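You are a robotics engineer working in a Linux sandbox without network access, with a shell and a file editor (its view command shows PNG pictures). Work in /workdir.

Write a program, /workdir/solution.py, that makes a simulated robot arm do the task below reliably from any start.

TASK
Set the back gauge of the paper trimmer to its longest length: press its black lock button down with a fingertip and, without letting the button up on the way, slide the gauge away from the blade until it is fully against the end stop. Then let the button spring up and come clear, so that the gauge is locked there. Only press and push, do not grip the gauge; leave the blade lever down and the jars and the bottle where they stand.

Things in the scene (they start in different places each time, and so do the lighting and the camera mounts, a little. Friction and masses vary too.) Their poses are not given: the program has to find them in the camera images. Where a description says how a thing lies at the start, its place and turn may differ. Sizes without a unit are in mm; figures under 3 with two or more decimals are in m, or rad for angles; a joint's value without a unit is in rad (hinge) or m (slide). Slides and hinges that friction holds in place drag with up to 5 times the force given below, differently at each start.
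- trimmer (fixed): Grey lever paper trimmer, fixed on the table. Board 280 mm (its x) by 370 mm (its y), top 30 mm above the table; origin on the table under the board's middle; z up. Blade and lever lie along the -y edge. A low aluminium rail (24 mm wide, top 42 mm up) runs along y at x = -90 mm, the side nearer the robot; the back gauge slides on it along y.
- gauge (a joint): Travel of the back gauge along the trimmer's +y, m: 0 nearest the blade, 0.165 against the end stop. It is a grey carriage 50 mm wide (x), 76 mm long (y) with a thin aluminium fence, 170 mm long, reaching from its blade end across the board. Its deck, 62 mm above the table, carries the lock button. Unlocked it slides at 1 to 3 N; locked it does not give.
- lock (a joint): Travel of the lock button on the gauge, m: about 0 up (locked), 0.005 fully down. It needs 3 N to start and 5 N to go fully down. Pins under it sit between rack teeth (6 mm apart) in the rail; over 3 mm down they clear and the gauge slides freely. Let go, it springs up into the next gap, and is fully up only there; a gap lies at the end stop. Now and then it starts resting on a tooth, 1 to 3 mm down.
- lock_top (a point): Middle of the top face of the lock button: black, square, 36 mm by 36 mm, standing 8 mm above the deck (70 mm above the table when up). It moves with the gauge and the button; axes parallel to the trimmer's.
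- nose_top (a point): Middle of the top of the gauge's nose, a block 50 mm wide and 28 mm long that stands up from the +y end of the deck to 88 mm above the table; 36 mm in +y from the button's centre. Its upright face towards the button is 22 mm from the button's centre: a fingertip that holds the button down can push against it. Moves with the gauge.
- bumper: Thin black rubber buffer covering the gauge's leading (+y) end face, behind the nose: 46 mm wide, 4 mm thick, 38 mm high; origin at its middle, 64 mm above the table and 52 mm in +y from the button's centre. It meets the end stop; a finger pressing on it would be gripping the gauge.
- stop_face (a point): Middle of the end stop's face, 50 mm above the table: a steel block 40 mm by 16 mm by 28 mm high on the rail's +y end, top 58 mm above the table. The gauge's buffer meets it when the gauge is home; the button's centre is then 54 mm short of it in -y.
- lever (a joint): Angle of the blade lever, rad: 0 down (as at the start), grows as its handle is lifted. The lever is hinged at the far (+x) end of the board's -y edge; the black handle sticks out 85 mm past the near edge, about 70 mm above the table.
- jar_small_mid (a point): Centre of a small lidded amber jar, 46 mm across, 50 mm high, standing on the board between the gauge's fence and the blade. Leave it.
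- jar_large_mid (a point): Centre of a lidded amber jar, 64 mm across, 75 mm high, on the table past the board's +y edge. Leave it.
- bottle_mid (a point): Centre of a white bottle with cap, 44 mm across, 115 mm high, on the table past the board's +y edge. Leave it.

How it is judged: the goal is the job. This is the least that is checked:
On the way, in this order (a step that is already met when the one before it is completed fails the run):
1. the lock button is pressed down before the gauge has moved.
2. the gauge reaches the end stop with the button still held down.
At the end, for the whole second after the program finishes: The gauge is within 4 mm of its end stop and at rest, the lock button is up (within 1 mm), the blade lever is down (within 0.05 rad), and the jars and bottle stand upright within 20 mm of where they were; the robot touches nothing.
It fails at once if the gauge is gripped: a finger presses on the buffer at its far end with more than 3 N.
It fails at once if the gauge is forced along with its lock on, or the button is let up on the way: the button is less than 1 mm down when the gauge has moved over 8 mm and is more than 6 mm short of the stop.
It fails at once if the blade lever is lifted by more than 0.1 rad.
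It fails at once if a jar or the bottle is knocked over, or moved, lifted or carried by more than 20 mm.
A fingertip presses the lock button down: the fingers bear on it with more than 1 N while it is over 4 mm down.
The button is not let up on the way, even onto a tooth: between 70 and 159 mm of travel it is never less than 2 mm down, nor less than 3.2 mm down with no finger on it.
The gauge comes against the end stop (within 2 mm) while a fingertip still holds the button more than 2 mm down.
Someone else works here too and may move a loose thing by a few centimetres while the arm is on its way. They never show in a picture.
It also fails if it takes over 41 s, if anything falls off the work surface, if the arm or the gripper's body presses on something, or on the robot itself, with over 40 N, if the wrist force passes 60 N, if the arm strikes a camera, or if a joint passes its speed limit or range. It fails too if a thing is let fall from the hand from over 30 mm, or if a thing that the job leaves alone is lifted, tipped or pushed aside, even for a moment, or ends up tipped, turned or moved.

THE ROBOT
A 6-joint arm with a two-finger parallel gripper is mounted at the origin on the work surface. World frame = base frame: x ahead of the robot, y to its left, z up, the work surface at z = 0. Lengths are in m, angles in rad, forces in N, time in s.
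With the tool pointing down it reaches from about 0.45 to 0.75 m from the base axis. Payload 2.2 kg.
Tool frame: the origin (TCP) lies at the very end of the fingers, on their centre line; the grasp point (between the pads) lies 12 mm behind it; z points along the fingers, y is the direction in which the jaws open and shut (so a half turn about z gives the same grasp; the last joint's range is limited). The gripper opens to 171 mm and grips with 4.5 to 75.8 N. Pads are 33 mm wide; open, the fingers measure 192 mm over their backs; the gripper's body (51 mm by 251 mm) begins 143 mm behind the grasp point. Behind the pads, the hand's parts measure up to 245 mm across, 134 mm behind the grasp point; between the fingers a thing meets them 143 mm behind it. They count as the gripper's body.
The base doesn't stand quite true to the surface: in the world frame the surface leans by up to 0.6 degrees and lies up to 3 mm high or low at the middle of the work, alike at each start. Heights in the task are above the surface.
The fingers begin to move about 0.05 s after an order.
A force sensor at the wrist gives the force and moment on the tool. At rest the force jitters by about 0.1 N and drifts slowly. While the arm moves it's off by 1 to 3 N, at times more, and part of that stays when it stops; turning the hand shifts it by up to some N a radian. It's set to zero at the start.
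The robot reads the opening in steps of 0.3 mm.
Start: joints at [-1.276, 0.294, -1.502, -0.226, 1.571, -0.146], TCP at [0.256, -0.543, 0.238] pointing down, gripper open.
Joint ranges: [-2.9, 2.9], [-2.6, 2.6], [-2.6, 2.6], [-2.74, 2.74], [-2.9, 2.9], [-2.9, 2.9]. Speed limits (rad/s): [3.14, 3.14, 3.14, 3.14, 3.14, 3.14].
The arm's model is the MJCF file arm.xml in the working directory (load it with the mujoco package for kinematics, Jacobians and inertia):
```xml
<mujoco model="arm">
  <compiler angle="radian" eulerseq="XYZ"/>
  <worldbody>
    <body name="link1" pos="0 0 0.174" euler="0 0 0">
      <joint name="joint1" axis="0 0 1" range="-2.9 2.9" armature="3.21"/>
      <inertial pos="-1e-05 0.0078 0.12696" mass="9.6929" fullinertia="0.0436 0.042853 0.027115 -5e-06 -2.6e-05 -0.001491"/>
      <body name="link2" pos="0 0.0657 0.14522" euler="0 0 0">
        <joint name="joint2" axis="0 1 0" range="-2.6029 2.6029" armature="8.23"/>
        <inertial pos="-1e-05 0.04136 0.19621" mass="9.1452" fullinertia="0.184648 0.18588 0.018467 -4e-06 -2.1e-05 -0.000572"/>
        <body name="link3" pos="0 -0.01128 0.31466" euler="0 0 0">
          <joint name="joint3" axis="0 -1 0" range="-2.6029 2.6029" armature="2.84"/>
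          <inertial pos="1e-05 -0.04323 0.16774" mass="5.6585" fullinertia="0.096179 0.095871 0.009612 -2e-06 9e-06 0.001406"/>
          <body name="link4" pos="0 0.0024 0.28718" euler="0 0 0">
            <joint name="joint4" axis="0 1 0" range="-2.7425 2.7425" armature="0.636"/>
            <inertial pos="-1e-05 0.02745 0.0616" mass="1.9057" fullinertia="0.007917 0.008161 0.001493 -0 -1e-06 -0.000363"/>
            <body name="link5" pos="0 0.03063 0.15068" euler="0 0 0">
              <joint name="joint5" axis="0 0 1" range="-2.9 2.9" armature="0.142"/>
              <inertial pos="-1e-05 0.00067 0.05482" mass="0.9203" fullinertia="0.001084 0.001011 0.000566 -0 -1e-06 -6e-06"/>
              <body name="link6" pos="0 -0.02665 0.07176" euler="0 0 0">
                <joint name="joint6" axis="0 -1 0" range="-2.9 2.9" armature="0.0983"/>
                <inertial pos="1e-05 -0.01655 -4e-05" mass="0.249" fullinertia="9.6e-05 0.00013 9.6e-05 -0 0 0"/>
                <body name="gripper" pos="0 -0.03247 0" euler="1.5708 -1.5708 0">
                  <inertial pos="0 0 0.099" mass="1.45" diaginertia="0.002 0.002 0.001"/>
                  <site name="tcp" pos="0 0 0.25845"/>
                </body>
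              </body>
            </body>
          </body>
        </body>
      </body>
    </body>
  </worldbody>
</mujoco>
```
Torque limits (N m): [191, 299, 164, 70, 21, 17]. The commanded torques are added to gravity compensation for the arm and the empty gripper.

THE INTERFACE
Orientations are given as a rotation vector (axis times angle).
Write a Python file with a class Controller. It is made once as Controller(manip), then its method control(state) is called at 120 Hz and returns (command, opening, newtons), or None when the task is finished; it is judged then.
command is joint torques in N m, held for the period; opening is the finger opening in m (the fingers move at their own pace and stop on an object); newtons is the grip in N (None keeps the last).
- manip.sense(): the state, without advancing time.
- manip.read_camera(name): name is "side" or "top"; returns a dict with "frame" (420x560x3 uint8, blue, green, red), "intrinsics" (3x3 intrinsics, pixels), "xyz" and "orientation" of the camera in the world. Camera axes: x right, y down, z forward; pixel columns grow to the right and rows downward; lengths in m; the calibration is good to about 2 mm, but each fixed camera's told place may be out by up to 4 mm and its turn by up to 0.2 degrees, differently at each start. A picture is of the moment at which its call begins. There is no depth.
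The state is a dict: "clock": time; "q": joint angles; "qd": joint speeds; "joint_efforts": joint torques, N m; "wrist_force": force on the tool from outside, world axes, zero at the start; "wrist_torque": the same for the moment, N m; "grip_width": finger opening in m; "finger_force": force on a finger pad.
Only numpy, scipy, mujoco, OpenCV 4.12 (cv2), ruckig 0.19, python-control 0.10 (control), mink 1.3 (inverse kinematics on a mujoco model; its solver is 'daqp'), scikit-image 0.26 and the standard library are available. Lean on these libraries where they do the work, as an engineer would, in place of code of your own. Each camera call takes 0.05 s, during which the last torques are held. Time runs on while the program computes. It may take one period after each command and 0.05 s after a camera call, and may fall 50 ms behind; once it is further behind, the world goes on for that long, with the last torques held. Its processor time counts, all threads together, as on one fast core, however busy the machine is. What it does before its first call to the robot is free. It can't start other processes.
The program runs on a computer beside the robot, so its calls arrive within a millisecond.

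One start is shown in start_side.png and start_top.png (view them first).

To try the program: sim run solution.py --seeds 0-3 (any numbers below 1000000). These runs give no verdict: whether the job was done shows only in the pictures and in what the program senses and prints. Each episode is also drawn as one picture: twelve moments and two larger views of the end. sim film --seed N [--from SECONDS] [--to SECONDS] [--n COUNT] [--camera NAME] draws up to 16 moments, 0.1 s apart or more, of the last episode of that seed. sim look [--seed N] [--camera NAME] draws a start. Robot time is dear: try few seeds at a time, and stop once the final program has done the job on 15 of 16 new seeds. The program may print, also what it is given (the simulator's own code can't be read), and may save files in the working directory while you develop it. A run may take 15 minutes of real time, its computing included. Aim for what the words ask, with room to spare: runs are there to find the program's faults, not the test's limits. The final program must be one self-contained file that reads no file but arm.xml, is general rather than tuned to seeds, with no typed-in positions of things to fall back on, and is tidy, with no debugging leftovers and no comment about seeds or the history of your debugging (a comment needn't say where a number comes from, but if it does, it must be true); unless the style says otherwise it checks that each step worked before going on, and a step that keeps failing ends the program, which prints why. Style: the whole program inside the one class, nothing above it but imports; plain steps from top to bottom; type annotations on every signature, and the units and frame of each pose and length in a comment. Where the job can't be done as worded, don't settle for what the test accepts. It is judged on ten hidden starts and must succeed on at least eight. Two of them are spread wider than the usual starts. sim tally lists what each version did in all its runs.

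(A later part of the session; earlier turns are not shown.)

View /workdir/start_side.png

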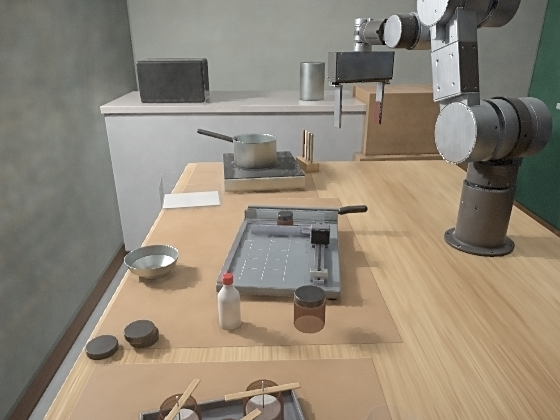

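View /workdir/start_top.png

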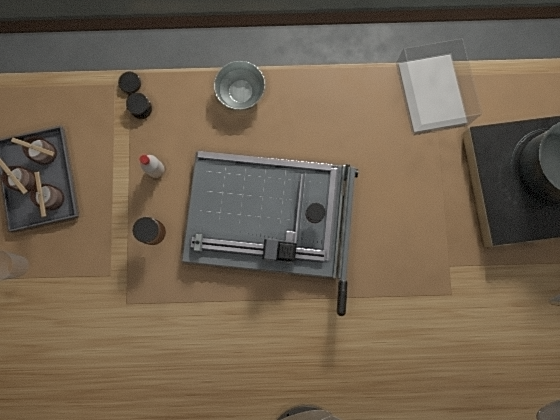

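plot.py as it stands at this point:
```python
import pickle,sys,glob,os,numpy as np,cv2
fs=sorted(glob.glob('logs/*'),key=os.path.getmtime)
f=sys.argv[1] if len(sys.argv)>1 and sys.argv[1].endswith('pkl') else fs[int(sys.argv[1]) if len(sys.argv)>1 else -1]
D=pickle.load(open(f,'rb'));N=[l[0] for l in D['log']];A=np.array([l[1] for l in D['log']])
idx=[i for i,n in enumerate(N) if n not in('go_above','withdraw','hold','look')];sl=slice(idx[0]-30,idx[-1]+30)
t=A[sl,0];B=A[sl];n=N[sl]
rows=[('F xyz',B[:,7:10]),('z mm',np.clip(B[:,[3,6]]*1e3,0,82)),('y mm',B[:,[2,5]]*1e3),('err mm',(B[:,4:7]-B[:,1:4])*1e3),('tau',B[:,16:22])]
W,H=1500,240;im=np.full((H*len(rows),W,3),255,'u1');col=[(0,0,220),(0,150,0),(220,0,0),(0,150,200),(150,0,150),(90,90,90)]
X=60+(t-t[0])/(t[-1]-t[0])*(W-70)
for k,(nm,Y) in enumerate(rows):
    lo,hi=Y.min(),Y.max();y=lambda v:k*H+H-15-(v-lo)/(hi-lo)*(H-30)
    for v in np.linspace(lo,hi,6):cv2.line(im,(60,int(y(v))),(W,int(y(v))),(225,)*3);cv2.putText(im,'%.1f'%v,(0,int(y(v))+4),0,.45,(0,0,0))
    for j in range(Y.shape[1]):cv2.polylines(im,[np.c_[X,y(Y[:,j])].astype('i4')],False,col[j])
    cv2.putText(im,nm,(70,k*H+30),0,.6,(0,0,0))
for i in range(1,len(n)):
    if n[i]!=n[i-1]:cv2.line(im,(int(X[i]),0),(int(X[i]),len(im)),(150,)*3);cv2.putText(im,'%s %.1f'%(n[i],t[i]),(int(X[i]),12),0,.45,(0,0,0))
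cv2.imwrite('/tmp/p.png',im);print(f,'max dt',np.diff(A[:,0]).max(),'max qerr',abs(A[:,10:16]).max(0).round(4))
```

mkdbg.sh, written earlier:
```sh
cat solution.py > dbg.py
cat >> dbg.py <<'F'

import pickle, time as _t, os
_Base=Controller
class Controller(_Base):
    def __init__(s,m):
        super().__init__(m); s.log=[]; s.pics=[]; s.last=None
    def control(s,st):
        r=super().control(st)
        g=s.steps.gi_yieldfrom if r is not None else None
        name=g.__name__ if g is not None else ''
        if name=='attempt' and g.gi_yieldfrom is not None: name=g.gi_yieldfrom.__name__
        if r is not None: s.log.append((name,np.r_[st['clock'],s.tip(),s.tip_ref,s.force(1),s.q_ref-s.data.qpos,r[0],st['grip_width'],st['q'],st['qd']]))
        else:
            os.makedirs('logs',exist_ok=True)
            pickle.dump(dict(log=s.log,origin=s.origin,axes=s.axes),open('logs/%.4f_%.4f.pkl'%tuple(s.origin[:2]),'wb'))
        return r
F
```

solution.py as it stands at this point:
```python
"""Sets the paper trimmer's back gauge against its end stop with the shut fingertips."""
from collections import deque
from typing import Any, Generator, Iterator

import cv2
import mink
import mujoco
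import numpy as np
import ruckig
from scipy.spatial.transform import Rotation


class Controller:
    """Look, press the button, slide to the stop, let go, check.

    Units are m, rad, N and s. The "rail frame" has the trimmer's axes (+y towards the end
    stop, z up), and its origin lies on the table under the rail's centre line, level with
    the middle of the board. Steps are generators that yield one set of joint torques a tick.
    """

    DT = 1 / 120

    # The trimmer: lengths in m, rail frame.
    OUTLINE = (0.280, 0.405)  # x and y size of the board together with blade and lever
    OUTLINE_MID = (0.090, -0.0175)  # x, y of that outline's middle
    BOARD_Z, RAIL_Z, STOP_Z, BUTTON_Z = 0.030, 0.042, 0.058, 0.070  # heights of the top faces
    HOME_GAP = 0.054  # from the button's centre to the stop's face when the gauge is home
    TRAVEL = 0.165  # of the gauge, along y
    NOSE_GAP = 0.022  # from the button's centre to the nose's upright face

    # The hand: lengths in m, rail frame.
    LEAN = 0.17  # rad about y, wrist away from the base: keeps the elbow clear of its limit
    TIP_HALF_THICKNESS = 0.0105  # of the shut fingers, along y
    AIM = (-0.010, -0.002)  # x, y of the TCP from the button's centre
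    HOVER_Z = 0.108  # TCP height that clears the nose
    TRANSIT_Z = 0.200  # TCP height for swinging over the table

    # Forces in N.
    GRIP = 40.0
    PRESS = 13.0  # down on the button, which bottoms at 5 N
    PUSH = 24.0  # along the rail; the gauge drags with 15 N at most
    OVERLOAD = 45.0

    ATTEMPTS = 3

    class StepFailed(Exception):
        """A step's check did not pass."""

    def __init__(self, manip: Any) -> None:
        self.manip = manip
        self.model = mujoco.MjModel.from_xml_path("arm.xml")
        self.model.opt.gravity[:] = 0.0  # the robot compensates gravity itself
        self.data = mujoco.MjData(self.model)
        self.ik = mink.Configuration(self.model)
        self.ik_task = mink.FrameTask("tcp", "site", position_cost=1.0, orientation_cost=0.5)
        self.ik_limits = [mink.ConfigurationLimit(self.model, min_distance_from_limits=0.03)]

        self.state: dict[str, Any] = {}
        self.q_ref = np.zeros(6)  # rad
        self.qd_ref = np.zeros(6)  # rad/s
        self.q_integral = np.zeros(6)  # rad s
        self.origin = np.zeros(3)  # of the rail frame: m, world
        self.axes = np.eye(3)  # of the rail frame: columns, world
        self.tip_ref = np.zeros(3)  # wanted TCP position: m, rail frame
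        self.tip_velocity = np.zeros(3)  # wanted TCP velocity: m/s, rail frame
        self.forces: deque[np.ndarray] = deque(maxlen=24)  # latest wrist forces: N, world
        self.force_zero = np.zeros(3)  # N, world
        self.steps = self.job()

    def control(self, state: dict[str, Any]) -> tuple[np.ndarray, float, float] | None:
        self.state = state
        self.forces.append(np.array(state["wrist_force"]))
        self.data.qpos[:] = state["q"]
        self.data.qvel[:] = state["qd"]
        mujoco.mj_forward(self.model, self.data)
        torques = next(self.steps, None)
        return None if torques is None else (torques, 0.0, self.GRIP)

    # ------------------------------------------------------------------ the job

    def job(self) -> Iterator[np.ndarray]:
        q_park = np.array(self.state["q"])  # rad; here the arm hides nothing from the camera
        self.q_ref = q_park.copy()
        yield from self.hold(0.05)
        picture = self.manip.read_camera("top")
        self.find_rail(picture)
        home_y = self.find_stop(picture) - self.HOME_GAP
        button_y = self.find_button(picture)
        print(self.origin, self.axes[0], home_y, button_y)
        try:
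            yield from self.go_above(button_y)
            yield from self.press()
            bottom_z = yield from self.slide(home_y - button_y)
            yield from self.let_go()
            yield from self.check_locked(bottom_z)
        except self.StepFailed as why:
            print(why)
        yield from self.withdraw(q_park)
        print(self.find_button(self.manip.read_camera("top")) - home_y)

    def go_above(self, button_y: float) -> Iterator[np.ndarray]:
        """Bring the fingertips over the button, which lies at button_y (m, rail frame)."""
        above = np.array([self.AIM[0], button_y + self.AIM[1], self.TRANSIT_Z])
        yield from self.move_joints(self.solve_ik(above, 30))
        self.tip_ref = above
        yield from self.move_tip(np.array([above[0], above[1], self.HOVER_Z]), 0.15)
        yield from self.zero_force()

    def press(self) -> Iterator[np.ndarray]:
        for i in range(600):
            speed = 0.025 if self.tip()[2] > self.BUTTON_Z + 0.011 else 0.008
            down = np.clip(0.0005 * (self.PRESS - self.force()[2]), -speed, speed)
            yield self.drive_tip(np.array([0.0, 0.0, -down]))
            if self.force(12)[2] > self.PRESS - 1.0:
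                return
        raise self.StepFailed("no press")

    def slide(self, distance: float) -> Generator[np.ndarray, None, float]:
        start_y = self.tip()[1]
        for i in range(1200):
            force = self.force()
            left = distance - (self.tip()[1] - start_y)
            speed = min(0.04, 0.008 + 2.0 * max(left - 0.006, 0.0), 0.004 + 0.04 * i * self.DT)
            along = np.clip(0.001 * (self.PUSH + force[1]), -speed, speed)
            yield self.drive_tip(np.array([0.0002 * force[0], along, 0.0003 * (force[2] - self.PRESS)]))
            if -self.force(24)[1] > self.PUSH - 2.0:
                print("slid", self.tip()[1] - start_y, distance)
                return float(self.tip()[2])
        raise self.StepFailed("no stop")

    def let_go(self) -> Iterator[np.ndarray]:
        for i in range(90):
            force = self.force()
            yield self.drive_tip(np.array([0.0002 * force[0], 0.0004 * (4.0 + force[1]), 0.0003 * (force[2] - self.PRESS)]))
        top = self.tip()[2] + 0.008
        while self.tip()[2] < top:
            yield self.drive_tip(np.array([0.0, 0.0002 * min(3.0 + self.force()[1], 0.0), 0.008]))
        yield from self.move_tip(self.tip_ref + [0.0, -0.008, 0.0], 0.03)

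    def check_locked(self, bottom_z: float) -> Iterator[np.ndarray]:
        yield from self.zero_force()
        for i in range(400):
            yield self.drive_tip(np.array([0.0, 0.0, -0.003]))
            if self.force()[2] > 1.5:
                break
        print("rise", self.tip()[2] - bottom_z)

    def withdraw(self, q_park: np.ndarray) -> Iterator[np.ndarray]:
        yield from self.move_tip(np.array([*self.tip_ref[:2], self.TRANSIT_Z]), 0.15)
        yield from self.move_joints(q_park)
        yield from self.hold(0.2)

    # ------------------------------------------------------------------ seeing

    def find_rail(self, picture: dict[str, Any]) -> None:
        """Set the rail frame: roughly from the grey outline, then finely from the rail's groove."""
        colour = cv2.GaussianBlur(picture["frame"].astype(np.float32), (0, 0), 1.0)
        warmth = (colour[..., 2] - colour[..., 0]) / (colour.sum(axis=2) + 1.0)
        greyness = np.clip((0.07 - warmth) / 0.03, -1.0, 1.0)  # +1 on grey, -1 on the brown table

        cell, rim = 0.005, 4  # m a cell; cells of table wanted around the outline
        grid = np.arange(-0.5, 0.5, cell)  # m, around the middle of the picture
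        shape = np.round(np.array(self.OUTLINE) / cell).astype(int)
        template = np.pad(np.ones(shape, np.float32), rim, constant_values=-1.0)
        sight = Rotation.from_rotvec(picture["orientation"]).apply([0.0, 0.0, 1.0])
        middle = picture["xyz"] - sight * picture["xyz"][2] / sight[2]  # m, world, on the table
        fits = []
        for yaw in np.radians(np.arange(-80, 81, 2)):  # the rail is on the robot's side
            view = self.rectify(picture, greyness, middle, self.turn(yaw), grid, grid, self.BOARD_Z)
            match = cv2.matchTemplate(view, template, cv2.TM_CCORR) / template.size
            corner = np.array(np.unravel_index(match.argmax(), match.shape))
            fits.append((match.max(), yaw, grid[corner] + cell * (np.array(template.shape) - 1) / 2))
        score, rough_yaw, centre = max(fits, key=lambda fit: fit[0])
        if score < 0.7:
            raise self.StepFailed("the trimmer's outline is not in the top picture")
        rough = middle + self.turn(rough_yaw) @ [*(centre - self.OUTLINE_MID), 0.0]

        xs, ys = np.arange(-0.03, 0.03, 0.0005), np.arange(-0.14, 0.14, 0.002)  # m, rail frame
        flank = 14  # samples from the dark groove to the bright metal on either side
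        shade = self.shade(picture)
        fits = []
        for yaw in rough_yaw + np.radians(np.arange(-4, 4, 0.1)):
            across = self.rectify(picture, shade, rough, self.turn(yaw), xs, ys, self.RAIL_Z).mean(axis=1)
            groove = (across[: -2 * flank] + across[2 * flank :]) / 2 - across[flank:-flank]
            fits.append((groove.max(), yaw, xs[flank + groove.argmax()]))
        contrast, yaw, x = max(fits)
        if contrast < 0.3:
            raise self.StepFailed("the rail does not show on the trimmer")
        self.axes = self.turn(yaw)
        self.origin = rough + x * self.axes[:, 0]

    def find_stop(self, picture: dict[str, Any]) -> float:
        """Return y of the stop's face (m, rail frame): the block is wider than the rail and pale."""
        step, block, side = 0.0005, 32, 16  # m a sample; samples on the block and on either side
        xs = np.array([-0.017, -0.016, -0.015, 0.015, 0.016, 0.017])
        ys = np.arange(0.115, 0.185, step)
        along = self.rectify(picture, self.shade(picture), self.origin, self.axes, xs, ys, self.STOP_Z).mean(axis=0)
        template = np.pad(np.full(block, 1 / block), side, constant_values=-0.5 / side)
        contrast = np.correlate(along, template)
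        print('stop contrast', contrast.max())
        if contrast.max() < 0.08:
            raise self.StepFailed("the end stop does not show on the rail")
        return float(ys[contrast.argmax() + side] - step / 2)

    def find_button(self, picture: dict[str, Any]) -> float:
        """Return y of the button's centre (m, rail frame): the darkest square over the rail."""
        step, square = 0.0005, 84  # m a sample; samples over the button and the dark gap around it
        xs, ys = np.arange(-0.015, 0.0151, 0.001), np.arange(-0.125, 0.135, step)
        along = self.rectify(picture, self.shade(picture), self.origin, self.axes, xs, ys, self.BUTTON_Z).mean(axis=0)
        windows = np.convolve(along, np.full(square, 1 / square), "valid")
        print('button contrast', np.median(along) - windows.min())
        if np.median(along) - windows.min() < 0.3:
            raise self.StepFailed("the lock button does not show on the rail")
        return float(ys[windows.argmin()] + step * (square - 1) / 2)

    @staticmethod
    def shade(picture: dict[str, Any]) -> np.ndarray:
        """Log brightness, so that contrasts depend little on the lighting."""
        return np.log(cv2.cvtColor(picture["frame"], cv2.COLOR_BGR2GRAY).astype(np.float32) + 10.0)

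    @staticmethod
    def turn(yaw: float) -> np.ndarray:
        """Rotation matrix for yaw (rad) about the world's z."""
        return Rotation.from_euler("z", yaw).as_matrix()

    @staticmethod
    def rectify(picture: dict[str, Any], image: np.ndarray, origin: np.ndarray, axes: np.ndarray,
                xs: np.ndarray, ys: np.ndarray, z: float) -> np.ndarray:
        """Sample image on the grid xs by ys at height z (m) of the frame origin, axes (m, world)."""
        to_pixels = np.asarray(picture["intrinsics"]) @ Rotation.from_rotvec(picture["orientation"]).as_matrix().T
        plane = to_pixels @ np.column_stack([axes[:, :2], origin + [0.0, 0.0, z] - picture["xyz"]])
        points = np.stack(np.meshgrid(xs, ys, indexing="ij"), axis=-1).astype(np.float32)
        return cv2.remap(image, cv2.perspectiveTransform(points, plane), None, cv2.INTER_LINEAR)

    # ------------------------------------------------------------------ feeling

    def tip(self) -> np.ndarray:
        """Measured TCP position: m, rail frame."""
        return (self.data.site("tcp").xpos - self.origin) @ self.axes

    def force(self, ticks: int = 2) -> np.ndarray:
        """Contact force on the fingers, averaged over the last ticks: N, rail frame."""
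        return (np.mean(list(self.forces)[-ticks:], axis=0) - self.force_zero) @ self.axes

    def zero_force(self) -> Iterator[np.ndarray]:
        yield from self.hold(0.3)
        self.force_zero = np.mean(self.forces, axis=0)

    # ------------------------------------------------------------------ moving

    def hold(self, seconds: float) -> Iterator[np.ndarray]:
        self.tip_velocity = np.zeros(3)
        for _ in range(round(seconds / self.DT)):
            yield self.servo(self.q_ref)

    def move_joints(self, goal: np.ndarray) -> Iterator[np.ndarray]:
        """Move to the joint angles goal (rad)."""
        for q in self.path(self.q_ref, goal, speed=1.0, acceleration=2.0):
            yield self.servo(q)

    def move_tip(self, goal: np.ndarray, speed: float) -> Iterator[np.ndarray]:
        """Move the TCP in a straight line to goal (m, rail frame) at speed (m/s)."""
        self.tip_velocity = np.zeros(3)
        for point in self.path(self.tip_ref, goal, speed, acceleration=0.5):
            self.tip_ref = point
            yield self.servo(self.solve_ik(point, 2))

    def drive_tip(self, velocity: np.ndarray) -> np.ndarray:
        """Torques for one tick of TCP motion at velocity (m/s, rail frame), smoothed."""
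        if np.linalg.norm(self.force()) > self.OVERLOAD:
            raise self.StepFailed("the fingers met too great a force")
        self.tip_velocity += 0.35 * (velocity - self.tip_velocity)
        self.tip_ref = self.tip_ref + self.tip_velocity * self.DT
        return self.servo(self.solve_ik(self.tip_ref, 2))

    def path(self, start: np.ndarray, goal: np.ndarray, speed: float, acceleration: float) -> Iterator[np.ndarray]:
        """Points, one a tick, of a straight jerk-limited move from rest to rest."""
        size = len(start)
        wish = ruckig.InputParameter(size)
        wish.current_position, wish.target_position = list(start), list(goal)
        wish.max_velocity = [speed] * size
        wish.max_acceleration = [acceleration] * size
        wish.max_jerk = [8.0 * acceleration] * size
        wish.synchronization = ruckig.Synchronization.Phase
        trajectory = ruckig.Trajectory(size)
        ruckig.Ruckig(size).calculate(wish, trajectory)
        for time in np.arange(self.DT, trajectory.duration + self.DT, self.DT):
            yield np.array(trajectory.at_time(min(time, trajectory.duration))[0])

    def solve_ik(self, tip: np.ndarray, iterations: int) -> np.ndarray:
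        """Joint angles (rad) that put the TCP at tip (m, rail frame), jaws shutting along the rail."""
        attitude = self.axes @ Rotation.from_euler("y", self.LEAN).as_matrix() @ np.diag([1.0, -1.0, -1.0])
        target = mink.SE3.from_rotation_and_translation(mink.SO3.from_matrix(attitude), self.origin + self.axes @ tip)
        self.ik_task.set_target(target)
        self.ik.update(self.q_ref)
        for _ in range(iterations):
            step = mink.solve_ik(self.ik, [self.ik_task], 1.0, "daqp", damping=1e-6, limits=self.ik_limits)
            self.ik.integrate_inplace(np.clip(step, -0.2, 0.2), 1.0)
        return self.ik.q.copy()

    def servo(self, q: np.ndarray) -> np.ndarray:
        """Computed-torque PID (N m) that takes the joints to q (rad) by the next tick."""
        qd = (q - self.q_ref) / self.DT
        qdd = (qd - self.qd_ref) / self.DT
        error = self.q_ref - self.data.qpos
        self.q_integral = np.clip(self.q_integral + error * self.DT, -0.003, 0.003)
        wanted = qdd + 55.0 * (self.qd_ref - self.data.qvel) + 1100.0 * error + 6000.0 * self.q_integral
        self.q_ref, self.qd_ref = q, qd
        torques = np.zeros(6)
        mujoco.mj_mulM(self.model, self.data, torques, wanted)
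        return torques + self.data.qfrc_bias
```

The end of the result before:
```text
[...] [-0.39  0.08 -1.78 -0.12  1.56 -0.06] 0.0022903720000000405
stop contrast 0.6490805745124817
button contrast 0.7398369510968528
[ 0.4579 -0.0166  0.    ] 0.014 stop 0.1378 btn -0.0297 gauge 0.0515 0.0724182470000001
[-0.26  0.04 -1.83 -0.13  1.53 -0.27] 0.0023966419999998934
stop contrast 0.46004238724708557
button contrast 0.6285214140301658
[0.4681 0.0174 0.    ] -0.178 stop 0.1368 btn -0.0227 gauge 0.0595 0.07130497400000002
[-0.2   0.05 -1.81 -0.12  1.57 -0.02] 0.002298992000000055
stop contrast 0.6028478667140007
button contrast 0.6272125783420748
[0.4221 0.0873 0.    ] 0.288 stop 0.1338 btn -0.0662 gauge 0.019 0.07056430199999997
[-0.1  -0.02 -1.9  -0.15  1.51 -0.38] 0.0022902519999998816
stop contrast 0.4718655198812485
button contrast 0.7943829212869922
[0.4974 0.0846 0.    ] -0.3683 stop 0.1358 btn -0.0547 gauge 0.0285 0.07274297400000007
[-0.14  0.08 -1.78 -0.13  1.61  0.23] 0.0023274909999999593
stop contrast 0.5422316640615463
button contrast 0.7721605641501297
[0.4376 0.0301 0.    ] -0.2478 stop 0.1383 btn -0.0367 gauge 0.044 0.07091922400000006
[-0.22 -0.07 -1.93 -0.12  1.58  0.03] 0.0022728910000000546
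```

```bash
cd /workdir; sh mkdbg.sh; sim run dbg.py --seeds 0; python plot.py; ls pics
```

View /tmp/p.png

```text
seed 0: ran (12.52 s)
  peaks (forces smoothed over 0.04 s; joint_speed as a share of its limit): {'wrist_N': 3.69, 'joint_speed': 0.32}
  printed:
    stop contrast 0.6411077827215195
    button contrast 0.7359440865970792
    [ 0.45789156 -0.01658376  0.        ] [ 0.99990252 -0.01396218  0.        ] 0.08375000000000002 -0.029749999999999933
    no press
    button contrast 0.7352368604569208
    -0.11349999999999995
seed 0 drawn, picture: /workdir/pics/film_9_0.png
1 run
logs/0.4579_-0.0166.pkl max dt 0.05829999999999999 max qerr [0.0085 0.0032 0.0039 0.0057 0.0014 0.0016]
film_9_0.png
```

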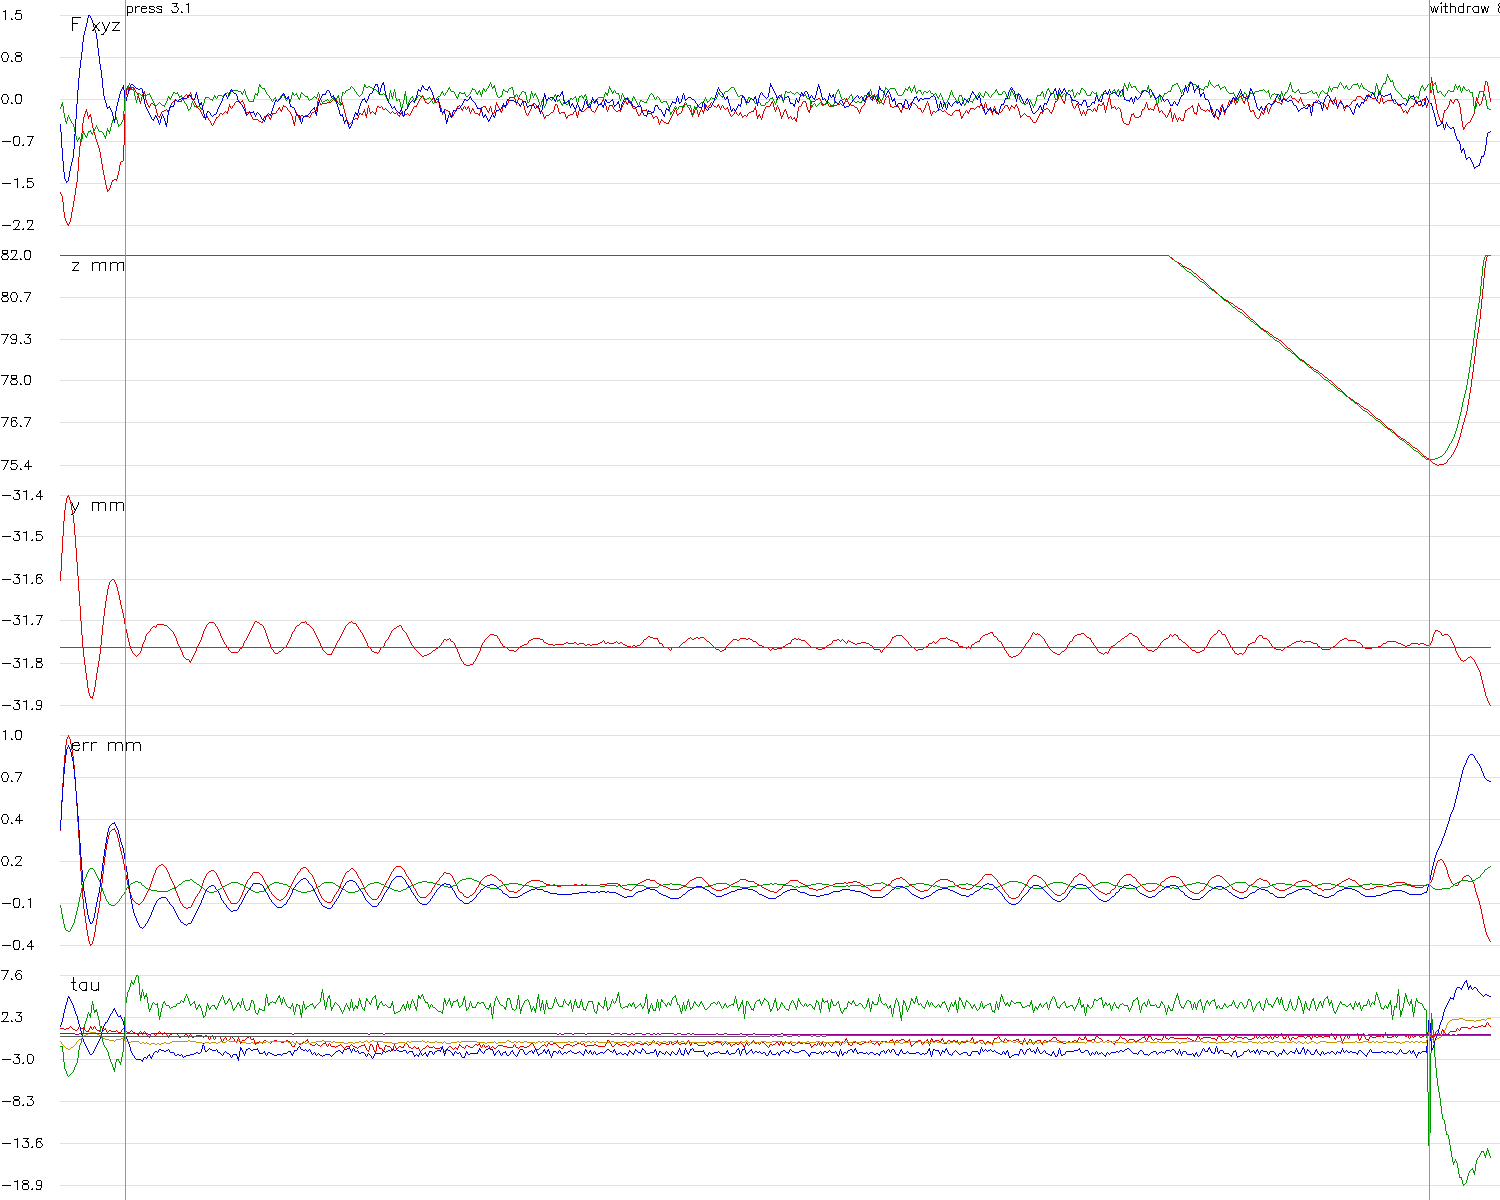

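```bash
cd /workdir; cat > an.py <<'E'
import pickle,glob,os,numpy as np
np.set_printoptions(precision=3,suppress=True,linewidth=200)
D=pickle.load(open(sorted(glob.glob('logs/*'),key=os.path.getmtime)[-1],'rb'));A=np.array([l[1] for l in D['log']])
q=A[:,23:29];qd=A[:,29:35];dq=np.gradient(q,axis=0)*120
s=slice(30,360)
for j in range(6):print(j,[round(float(np.std(np.roll(dq[:,j],k)[s]-qd[s,j])),4) for k in range(-1,5)])
for i in range(310,400,2):print(round(A[i,0],3),(A[i,10:16]-qd[i]/120*0)*1e3,A[i,16:22],A[i,7:10])
E
python an.py
```

View /workdir/pics/film_9_0.png

```text
0 [0.0104, 0.0046, 0.0097, 0.0181, 0.0269, 0.0358]
1 [0.0089, 0.0091, 0.0112, 0.0143, 0.0178, 0.0214]
2 [0.0147, 0.0153, 0.0179, 0.0217, 0.026, 0.0306]
3 [0.0142, 0.0127, 0.0149, 0.0195, 0.0252, 0.0314]
4 [0.0031, 0.003, 0.0031, 0.0034, 0.0038, 0.0043]
5 [0.0016, 0.001, 0.0016, 0.0027, 0.0039, 0.0051]
2.633 [-0.002  0.456 -0.233 -0.933  0.096 -0.014] [ 1.405 -9.982  3.634 -0.392  0.18  -0.17 ] [-1.226 -0.532 -0.618]
2.65 [-0.005  0.011  0.472 -1.182  0.069 -0.01 ] [  2.009 -10.469   5.106  -0.949   0.201  -0.172] [-1.546 -0.302 -1.628]
2.667 [-0.015 -0.259  0.894 -1.292  0.05  -0.011] [  1.264 -10.744   4.987  -1.31    0.188  -0.164] [-2.215 -0.113 -2.381]
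2.683 [-0.027 -0.29   0.919 -1.146  0.047 -0.009] [ 1.073 -6.503  3.049 -1.25   0.168 -0.161] [-2.275 -0.108 -2.413]
2.7 [-0.043 -0.095  0.537 -0.734  0.053 -0.009] [ 1.498 -1.897  0.374 -0.743  0.202 -0.167] [-1.976  0.04  -1.766]
2.717 [-0.056  0.227 -0.116 -0.136  0.07  -0.012] [ 1.316  1.987 -1.51  -0.343  0.19  -0.158] [-1.184  0.104 -0.676]
2.733 [-0.064  0.577 -0.803  0.478  0.074 -0.01 ] [ 1.115  4.822 -4.38   0.118  0.205 -0.157] [-0.443 -0.351  0.59 ]
2.75 [-0.069  0.824 -1.3    0.903  0.082 -0.011] [ 1.394  7.89  -5.914  0.491  0.229 -0.168] [-0.068 -0.501  1.793]
2.767 [-0.072  0.881 -1.412  1.126  0.089 -0.017] [ 0.769  7.072 -5.301  0.736  0.19  -0.169] [ 0.094 -0.61   2.354]
2.783 [-0.081  0.735 -1.092  1.076  0.079 -0.014] [ 1.144  6.171 -4.01   0.608  0.21  -0.168] [ 0.103 -0.687  1.801]
2.8 [-0.09   0.392 -0.456  0.778  0.067 -0.011] [ 0.622  1.833 -1.873  0.11   0.203 -0.163] [-0.365 -0.614  0.977]
2.817 [-0.089 -0.041  0.295  0.315  0.037 -0.009] [ 0.75   0.544  0.644 -0.513  0.19  -0.163] [-1.124 -0.336  0.033]
2.833 [-0.08  -0.41   0.946 -0.162  0.017 -0.012] [ 0.902 -1.449  1.898 -1.129  0.18  -0.171] [-1.716 -0.043 -0.97 ]
2.85 [-0.068 -0.61   1.307 -0.453  0.015 -0.007] [ 0.871 -4.672  4.001 -1.595  0.182 -0.167] [-2.148 -0.413 -1.445]
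2.867 [-0.068 -0.626  1.319 -0.414  0.023 -0.009] [ 1.07  -4.905  4.488 -1.638  0.199 -0.167] [-2.105 -0.351 -1.183]
2.883 [-0.075 -0.489  1.026 -0.118  0.03  -0.015] [ 0.669 -3.841  2.85  -1.172  0.173 -0.167] [-1.595 -0.593 -0.457]
2.9 [-0.085 -0.294  0.579  0.309  0.04  -0.006] [ 1.132 -1.337  1.215 -0.509  0.216 -0.166] [-0.864 -0.655  0.492]
2.917 [-0.087 -0.089  0.148  0.681  0.042 -0.014] [ 0.984  0.721 -0.589 -0.143  0.213 -0.171] [-0.309 -0.543  1.103]
2.933 [-0.075  0.05  -0.11   0.872  0.062 -0.014] [ 0.554  2.888 -1.93   0.232  0.204 -0.165] [-0.318 -0.544  1.503]
2.95 [-0.072  0.093 -0.141  0.874  0.079 -0.013] [ 0.737  4.335 -2.328  0.409  0.214 -0.166] [-0.445 -0.595  1.384]
2.967 [-0.068  0.034  0.013  0.72   0.067 -0.016] [ 0.689  3.276 -1.334  0.286  0.202 -0.175] [-0.708 -0.437  1.167]
2.983 [-0.072 -0.089  0.264  0.498  0.046 -0.012] [ 1.087  0.026  0.195 -0.15   0.217 -0.166] [-1.058 -0.541  0.484]
3.0 [-0.082 -0.218  0.507  0.293  0.03  -0.013] [ 0.875 -1.499  1.589 -0.498  0.197 -0.168] [-1.442 -0.662 -0.019]
3.017 [-0.088 -0.314  0.66   0.177  0.026 -0.017] [ 0.632 -2.849  2.405 -0.594  0.18  -0.182] [-1.565 -0.579 -0.112]
3.033 [-0.083 -0.339  0.695  0.165  0.025 -0.011] [ 0.479 -4.543  3.379 -0.749  0.187 -0.17 ] [-1.392 -0.372 -0.383]
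3.05 [-0.082 -0.31   0.608  0.235  0.037 -0.013] [ 0.398 -3.039  2.387 -0.508  0.194 -0.173] [-1.289 -0.457 -0.002]
3.067 [-0.079 -0.242  0.45   0.36   0.046 -0.015] [ 0.896 -1.79   1.788 -0.27   0.202 -0.162] [-1.063 -0.33   0.265]
3.083 [-0.073 -0.057  0.2    0.288  0.048 -0.015] [ 0.347  5.272 -0.654 -0.799  0.213 -0.173] [0.242 0.19  0.085]
3.1 [-0.077  0.177 -0.046  0.059  0.058 -0.013] [ 0.578  6.919 -2.119 -0.759  0.224 -0.159] [0.222 0.2   0.279]
3.117 [-0.082  0.368 -0.249 -0.223  0.062 -0.012] [ 0.285  7.634 -3.014 -0.813  0.206 -0.176] [ 0.146 -0.028  0.217]
3.133 [-0.095  0.458 -0.405 -0.524  0.059 -0.013] [ 0.434  4.416 -3.105 -1.013  0.213 -0.17 ] [-0.046  0.1    0.205]
3.15 [-0.105  0.444 -0.51  -0.772  0.036 -0.015] [ 0.518  4.663 -2.804 -1.034  0.193 -0.169] [ 0.153  0.086 -0.038]
3.167 [-0.102  0.383 -0.532 -0.961  0.027 -0.01 ] [-0.221  2.966 -2.372 -1.114  0.174 -0.184] [-0.121  0.118 -0.225]
3.183 [-0.084  0.319 -0.488 -1.085  0.04   0.003] [ 0.283  4.136 -2.324 -0.982  0.2   -0.157] [-0.072 -0.014 -0.358]
3.2 [-0.069  0.279 -0.432 -1.133  0.052  0.022] [ 0.238  4.071 -2.144 -0.973  0.209 -0.158] [-0.262 -0.064 -0.314]
3.217 [-0.06   0.254 -0.384 -1.105  0.061  0.031] [ 0.133  3.803 -1.972 -1.009  0.196 -0.163] [-0.203 -0.086 -0.252]
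3.233 [-0.066  0.251 -0.37  -1.014  0.052  0.038] [ 0.145  3.816 -1.856 -0.965  0.2   -0.168] [-0.157 -0.035 -0.453]
3.25 [-0.079  0.265 -0.405 -0.895  0.041  0.04 ] [ 0.128  3.364 -2.118 -0.873  0.205 -0.163] [-0.088  0.016 -0.103]
3.267 [-0.092  0.284 -0.458 -0.763  0.035  0.045] [ 0.19   3.599 -2.526 -0.804  0.205 -0.162] [0.009 0.12  0.02 ]
3.283 [-0.088  0.3   -0.497 -0.646  0.032  0.052] [-0.311  4.061 -2.523 -0.761  0.189 -0.168] [-0.019  0.047  0.021]
3.3 [-0.076  0.31  -0.521 -0.552  0.044  0.058] [-0.147  4.13  -2.802 -0.715  0.191 -0.157] [0.043 0.005 0.042]
3.317 [-0.079  0.31  -0.499 -0.494  0.057  0.059] [-0.214  4.511 -2.514 -0.699  0.2   -0.156] [ 0.055 -0.179  0.083]
3.333 [-0.072  0.291 -0.445 -0.458  0.059  0.058] [-0.271  4.083 -2.479 -0.772  0.197 -0.16 ] [ 0.012 -0.018  0.02 ]
3.35 [-0.074  0.234 -0.368 -0.455  0.051  0.057] [ 0.028  3.265 -2.16  -0.877  0.2   -0.162] [-0.103 -0.123  0.141]
3.367 [-0.076  0.183 -0.269 -0.464  0.037  0.058] [-0.019  3.462 -2.055 -0.911  0.192 -0.16 ] [-0.204 -0.163 -0.037]
```

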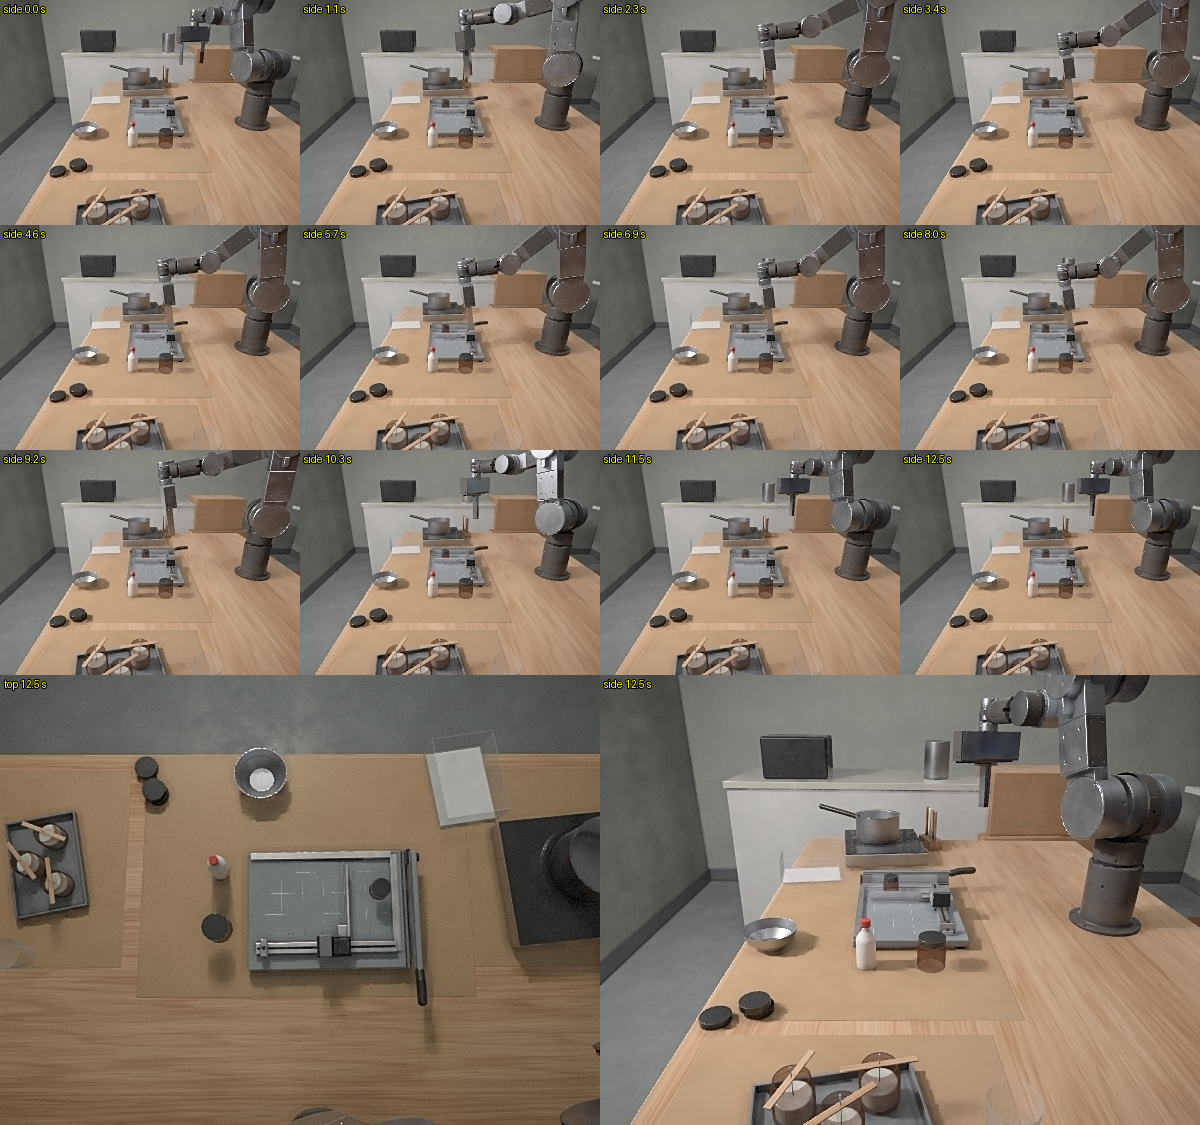

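```bash
cd /workdir; cat > an.py <<'E'
import pickle,glob,os,numpy as np,cv2
np.set_printoptions(precision=3,suppress=True,linewidth=200)
D=pickle.load(open(sorted(glob.glob('logs/*'),key=os.path.getmtime)[-1],'rb'));A=np.array([l[1] for l in D['log']])
A=A[10:]
q=A[:,23:29];qd=A[:,29:35]
th=q[0]+np.r_[np.zeros((1,6)),np.cumsum((qd[1:]+qd[:-1])/2/120,0)]
d=(q-th)*1e3
im=np.full((900,1500,3),255,'u1')
for j in range(6):
    cv2.polylines(im,[np.c_[np.arange(len(d)),75+150*j-d[:,j]*15].astype('i4')],False,(200,0,0));cv2.line(im,(0,75+150*j),(1500,75+150*j),(200,)*3)
cv2.imwrite('/tmp/p.png',im)
E
python an.py
```

View /tmp/p.png

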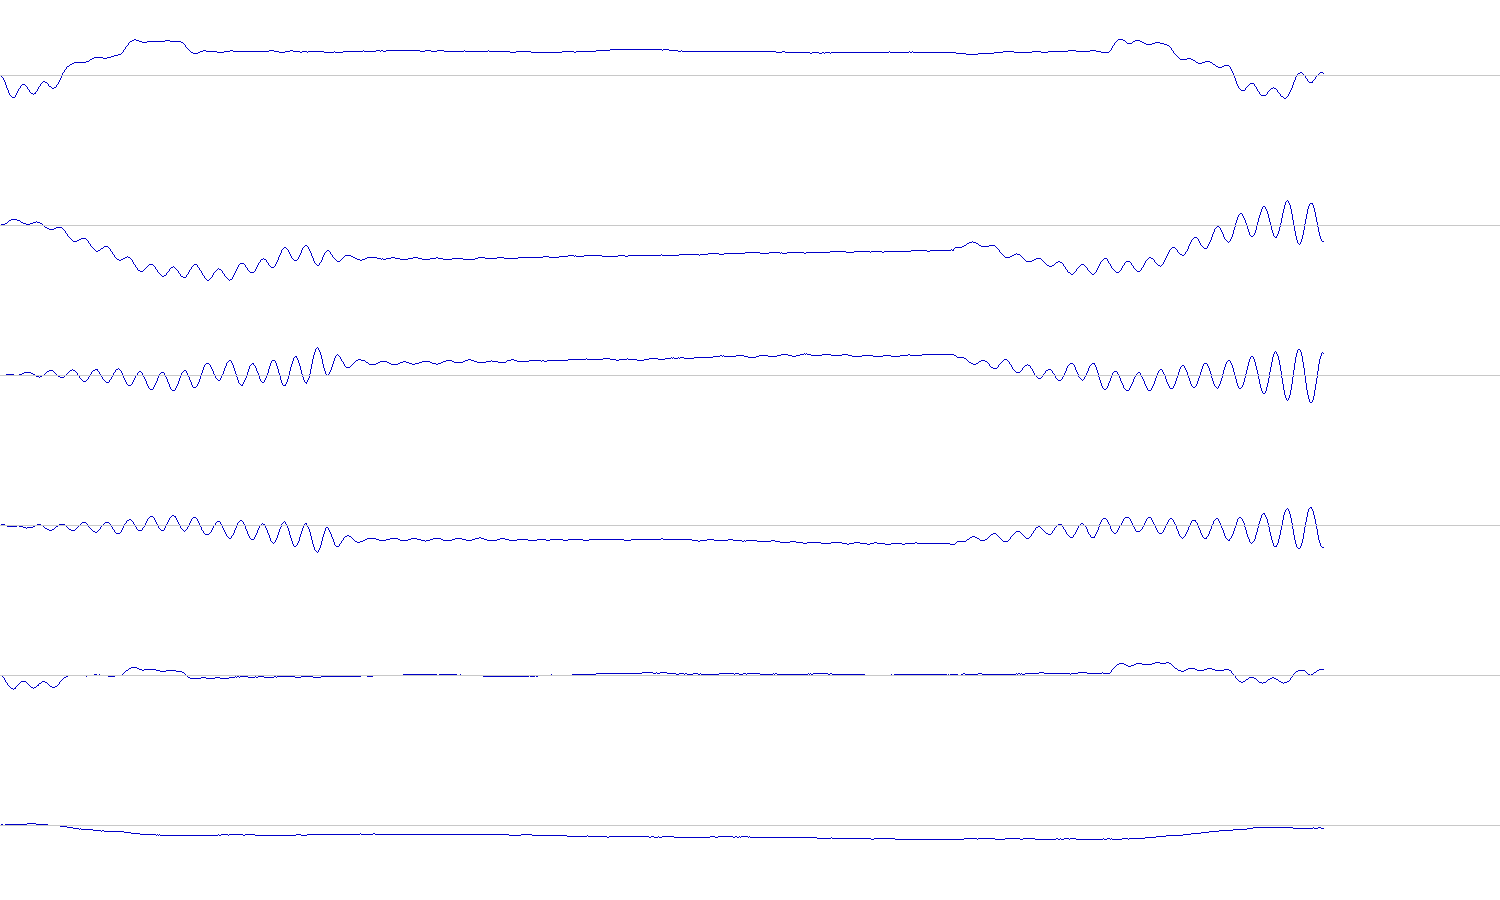

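```bash
cd /workdir; python - <<'E'
s=open('solution.py').read()
s=s.replace('''        error = self.q_ref - self.data.qpos
        self.q_integral = np.clip(self.q_integral + error * self.DT, -0.003, 0.003)
        wanted = qdd + 55.0 * (self.qd_ref - self.data.qvel) + 1100.0 * error + 6000.0 * self.q_integral
''','''        # The joints are springy and the speeds are the motors'. Feeding back the link angles
        # makes the arm ring, so the angles used follow the speeds and the links only slowly.
        self.q_motor += self.DT * self.data.qvel
        self.q_motor += 3.0 * self.DT * (self.data.qpos - self.q_motor)
        error = self.q_ref - self.q_motor
        self.q_integral = np.clip(self.q_integral + error * self.DT, -0.01, 0.01)
        wanted = qdd + 45.0 * (self.qd_ref - self.data.qvel) + 650.0 * error + 2500.0 * self.q_integral
''')
s=s.replace('''        self.q_integral = np.zeros(6)''','''        self.q_motor = np.zeros(6)  # estimate, rad
        self.q_integral = np.zeros(6)''')
s=s.replace('''        self.q_ref = q_park.copy()
''','''        self.q_ref, self.q_motor = q_park.copy(), q_park.copy()
''')
s=s.replace('''            speed = 0.025 if self.tip()[2] > self.BUTTON_Z + 0.011 else 0.008
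            down = np.clip(0.0005 * (self.PRESS - self.force()[2]), -speed, speed)
''','''            reach = 1.5 * max(self.tip()[2] - self.BUTTON_Z - 0.010, 0.0) if self.force()[2] < 2 else 0.0
            down = 0.0005 * (self.PRESS - self.force()[2]) + min(reach, 0.02)
''').replace("range(600)","range(800)")
open('solution.py','w').write(s)
E
sh mkdbg.sh; sim run dbg.py --seeds 0; python plot.py
```

View /tmp/p.png

```text
seed 0: ran (24.41 s)
  peaks (forces smoothed over 0.04 s; joint_speed as a share of its limit): {'wrist_N': 25.85, 'joint_speed': 0.32}
  printed:
    stop contrast 0.6411077827215195
    button contrast 0.7359440865970792
    [ 0.45789156 -0.01658376  0.        ] [ 0.99990252 -0.01396218  0.        ] 0.08375000000000002 -0.029749999999999933
    slid 0.12625815550740777 0.11349999999999995
    rise 0.00534298557911661
    button contrast 0.7415731747945151
    0.0005000000000001531
seed 0 drawn, picture: /workdir/pics/film_10_0.png
1 run
logs/0.4579_-0.0166.pkl max dt 0.05829999999999999 max qerr [0.0103 0.0043 0.0042 0.0084 0.0253 0.004 ]
```

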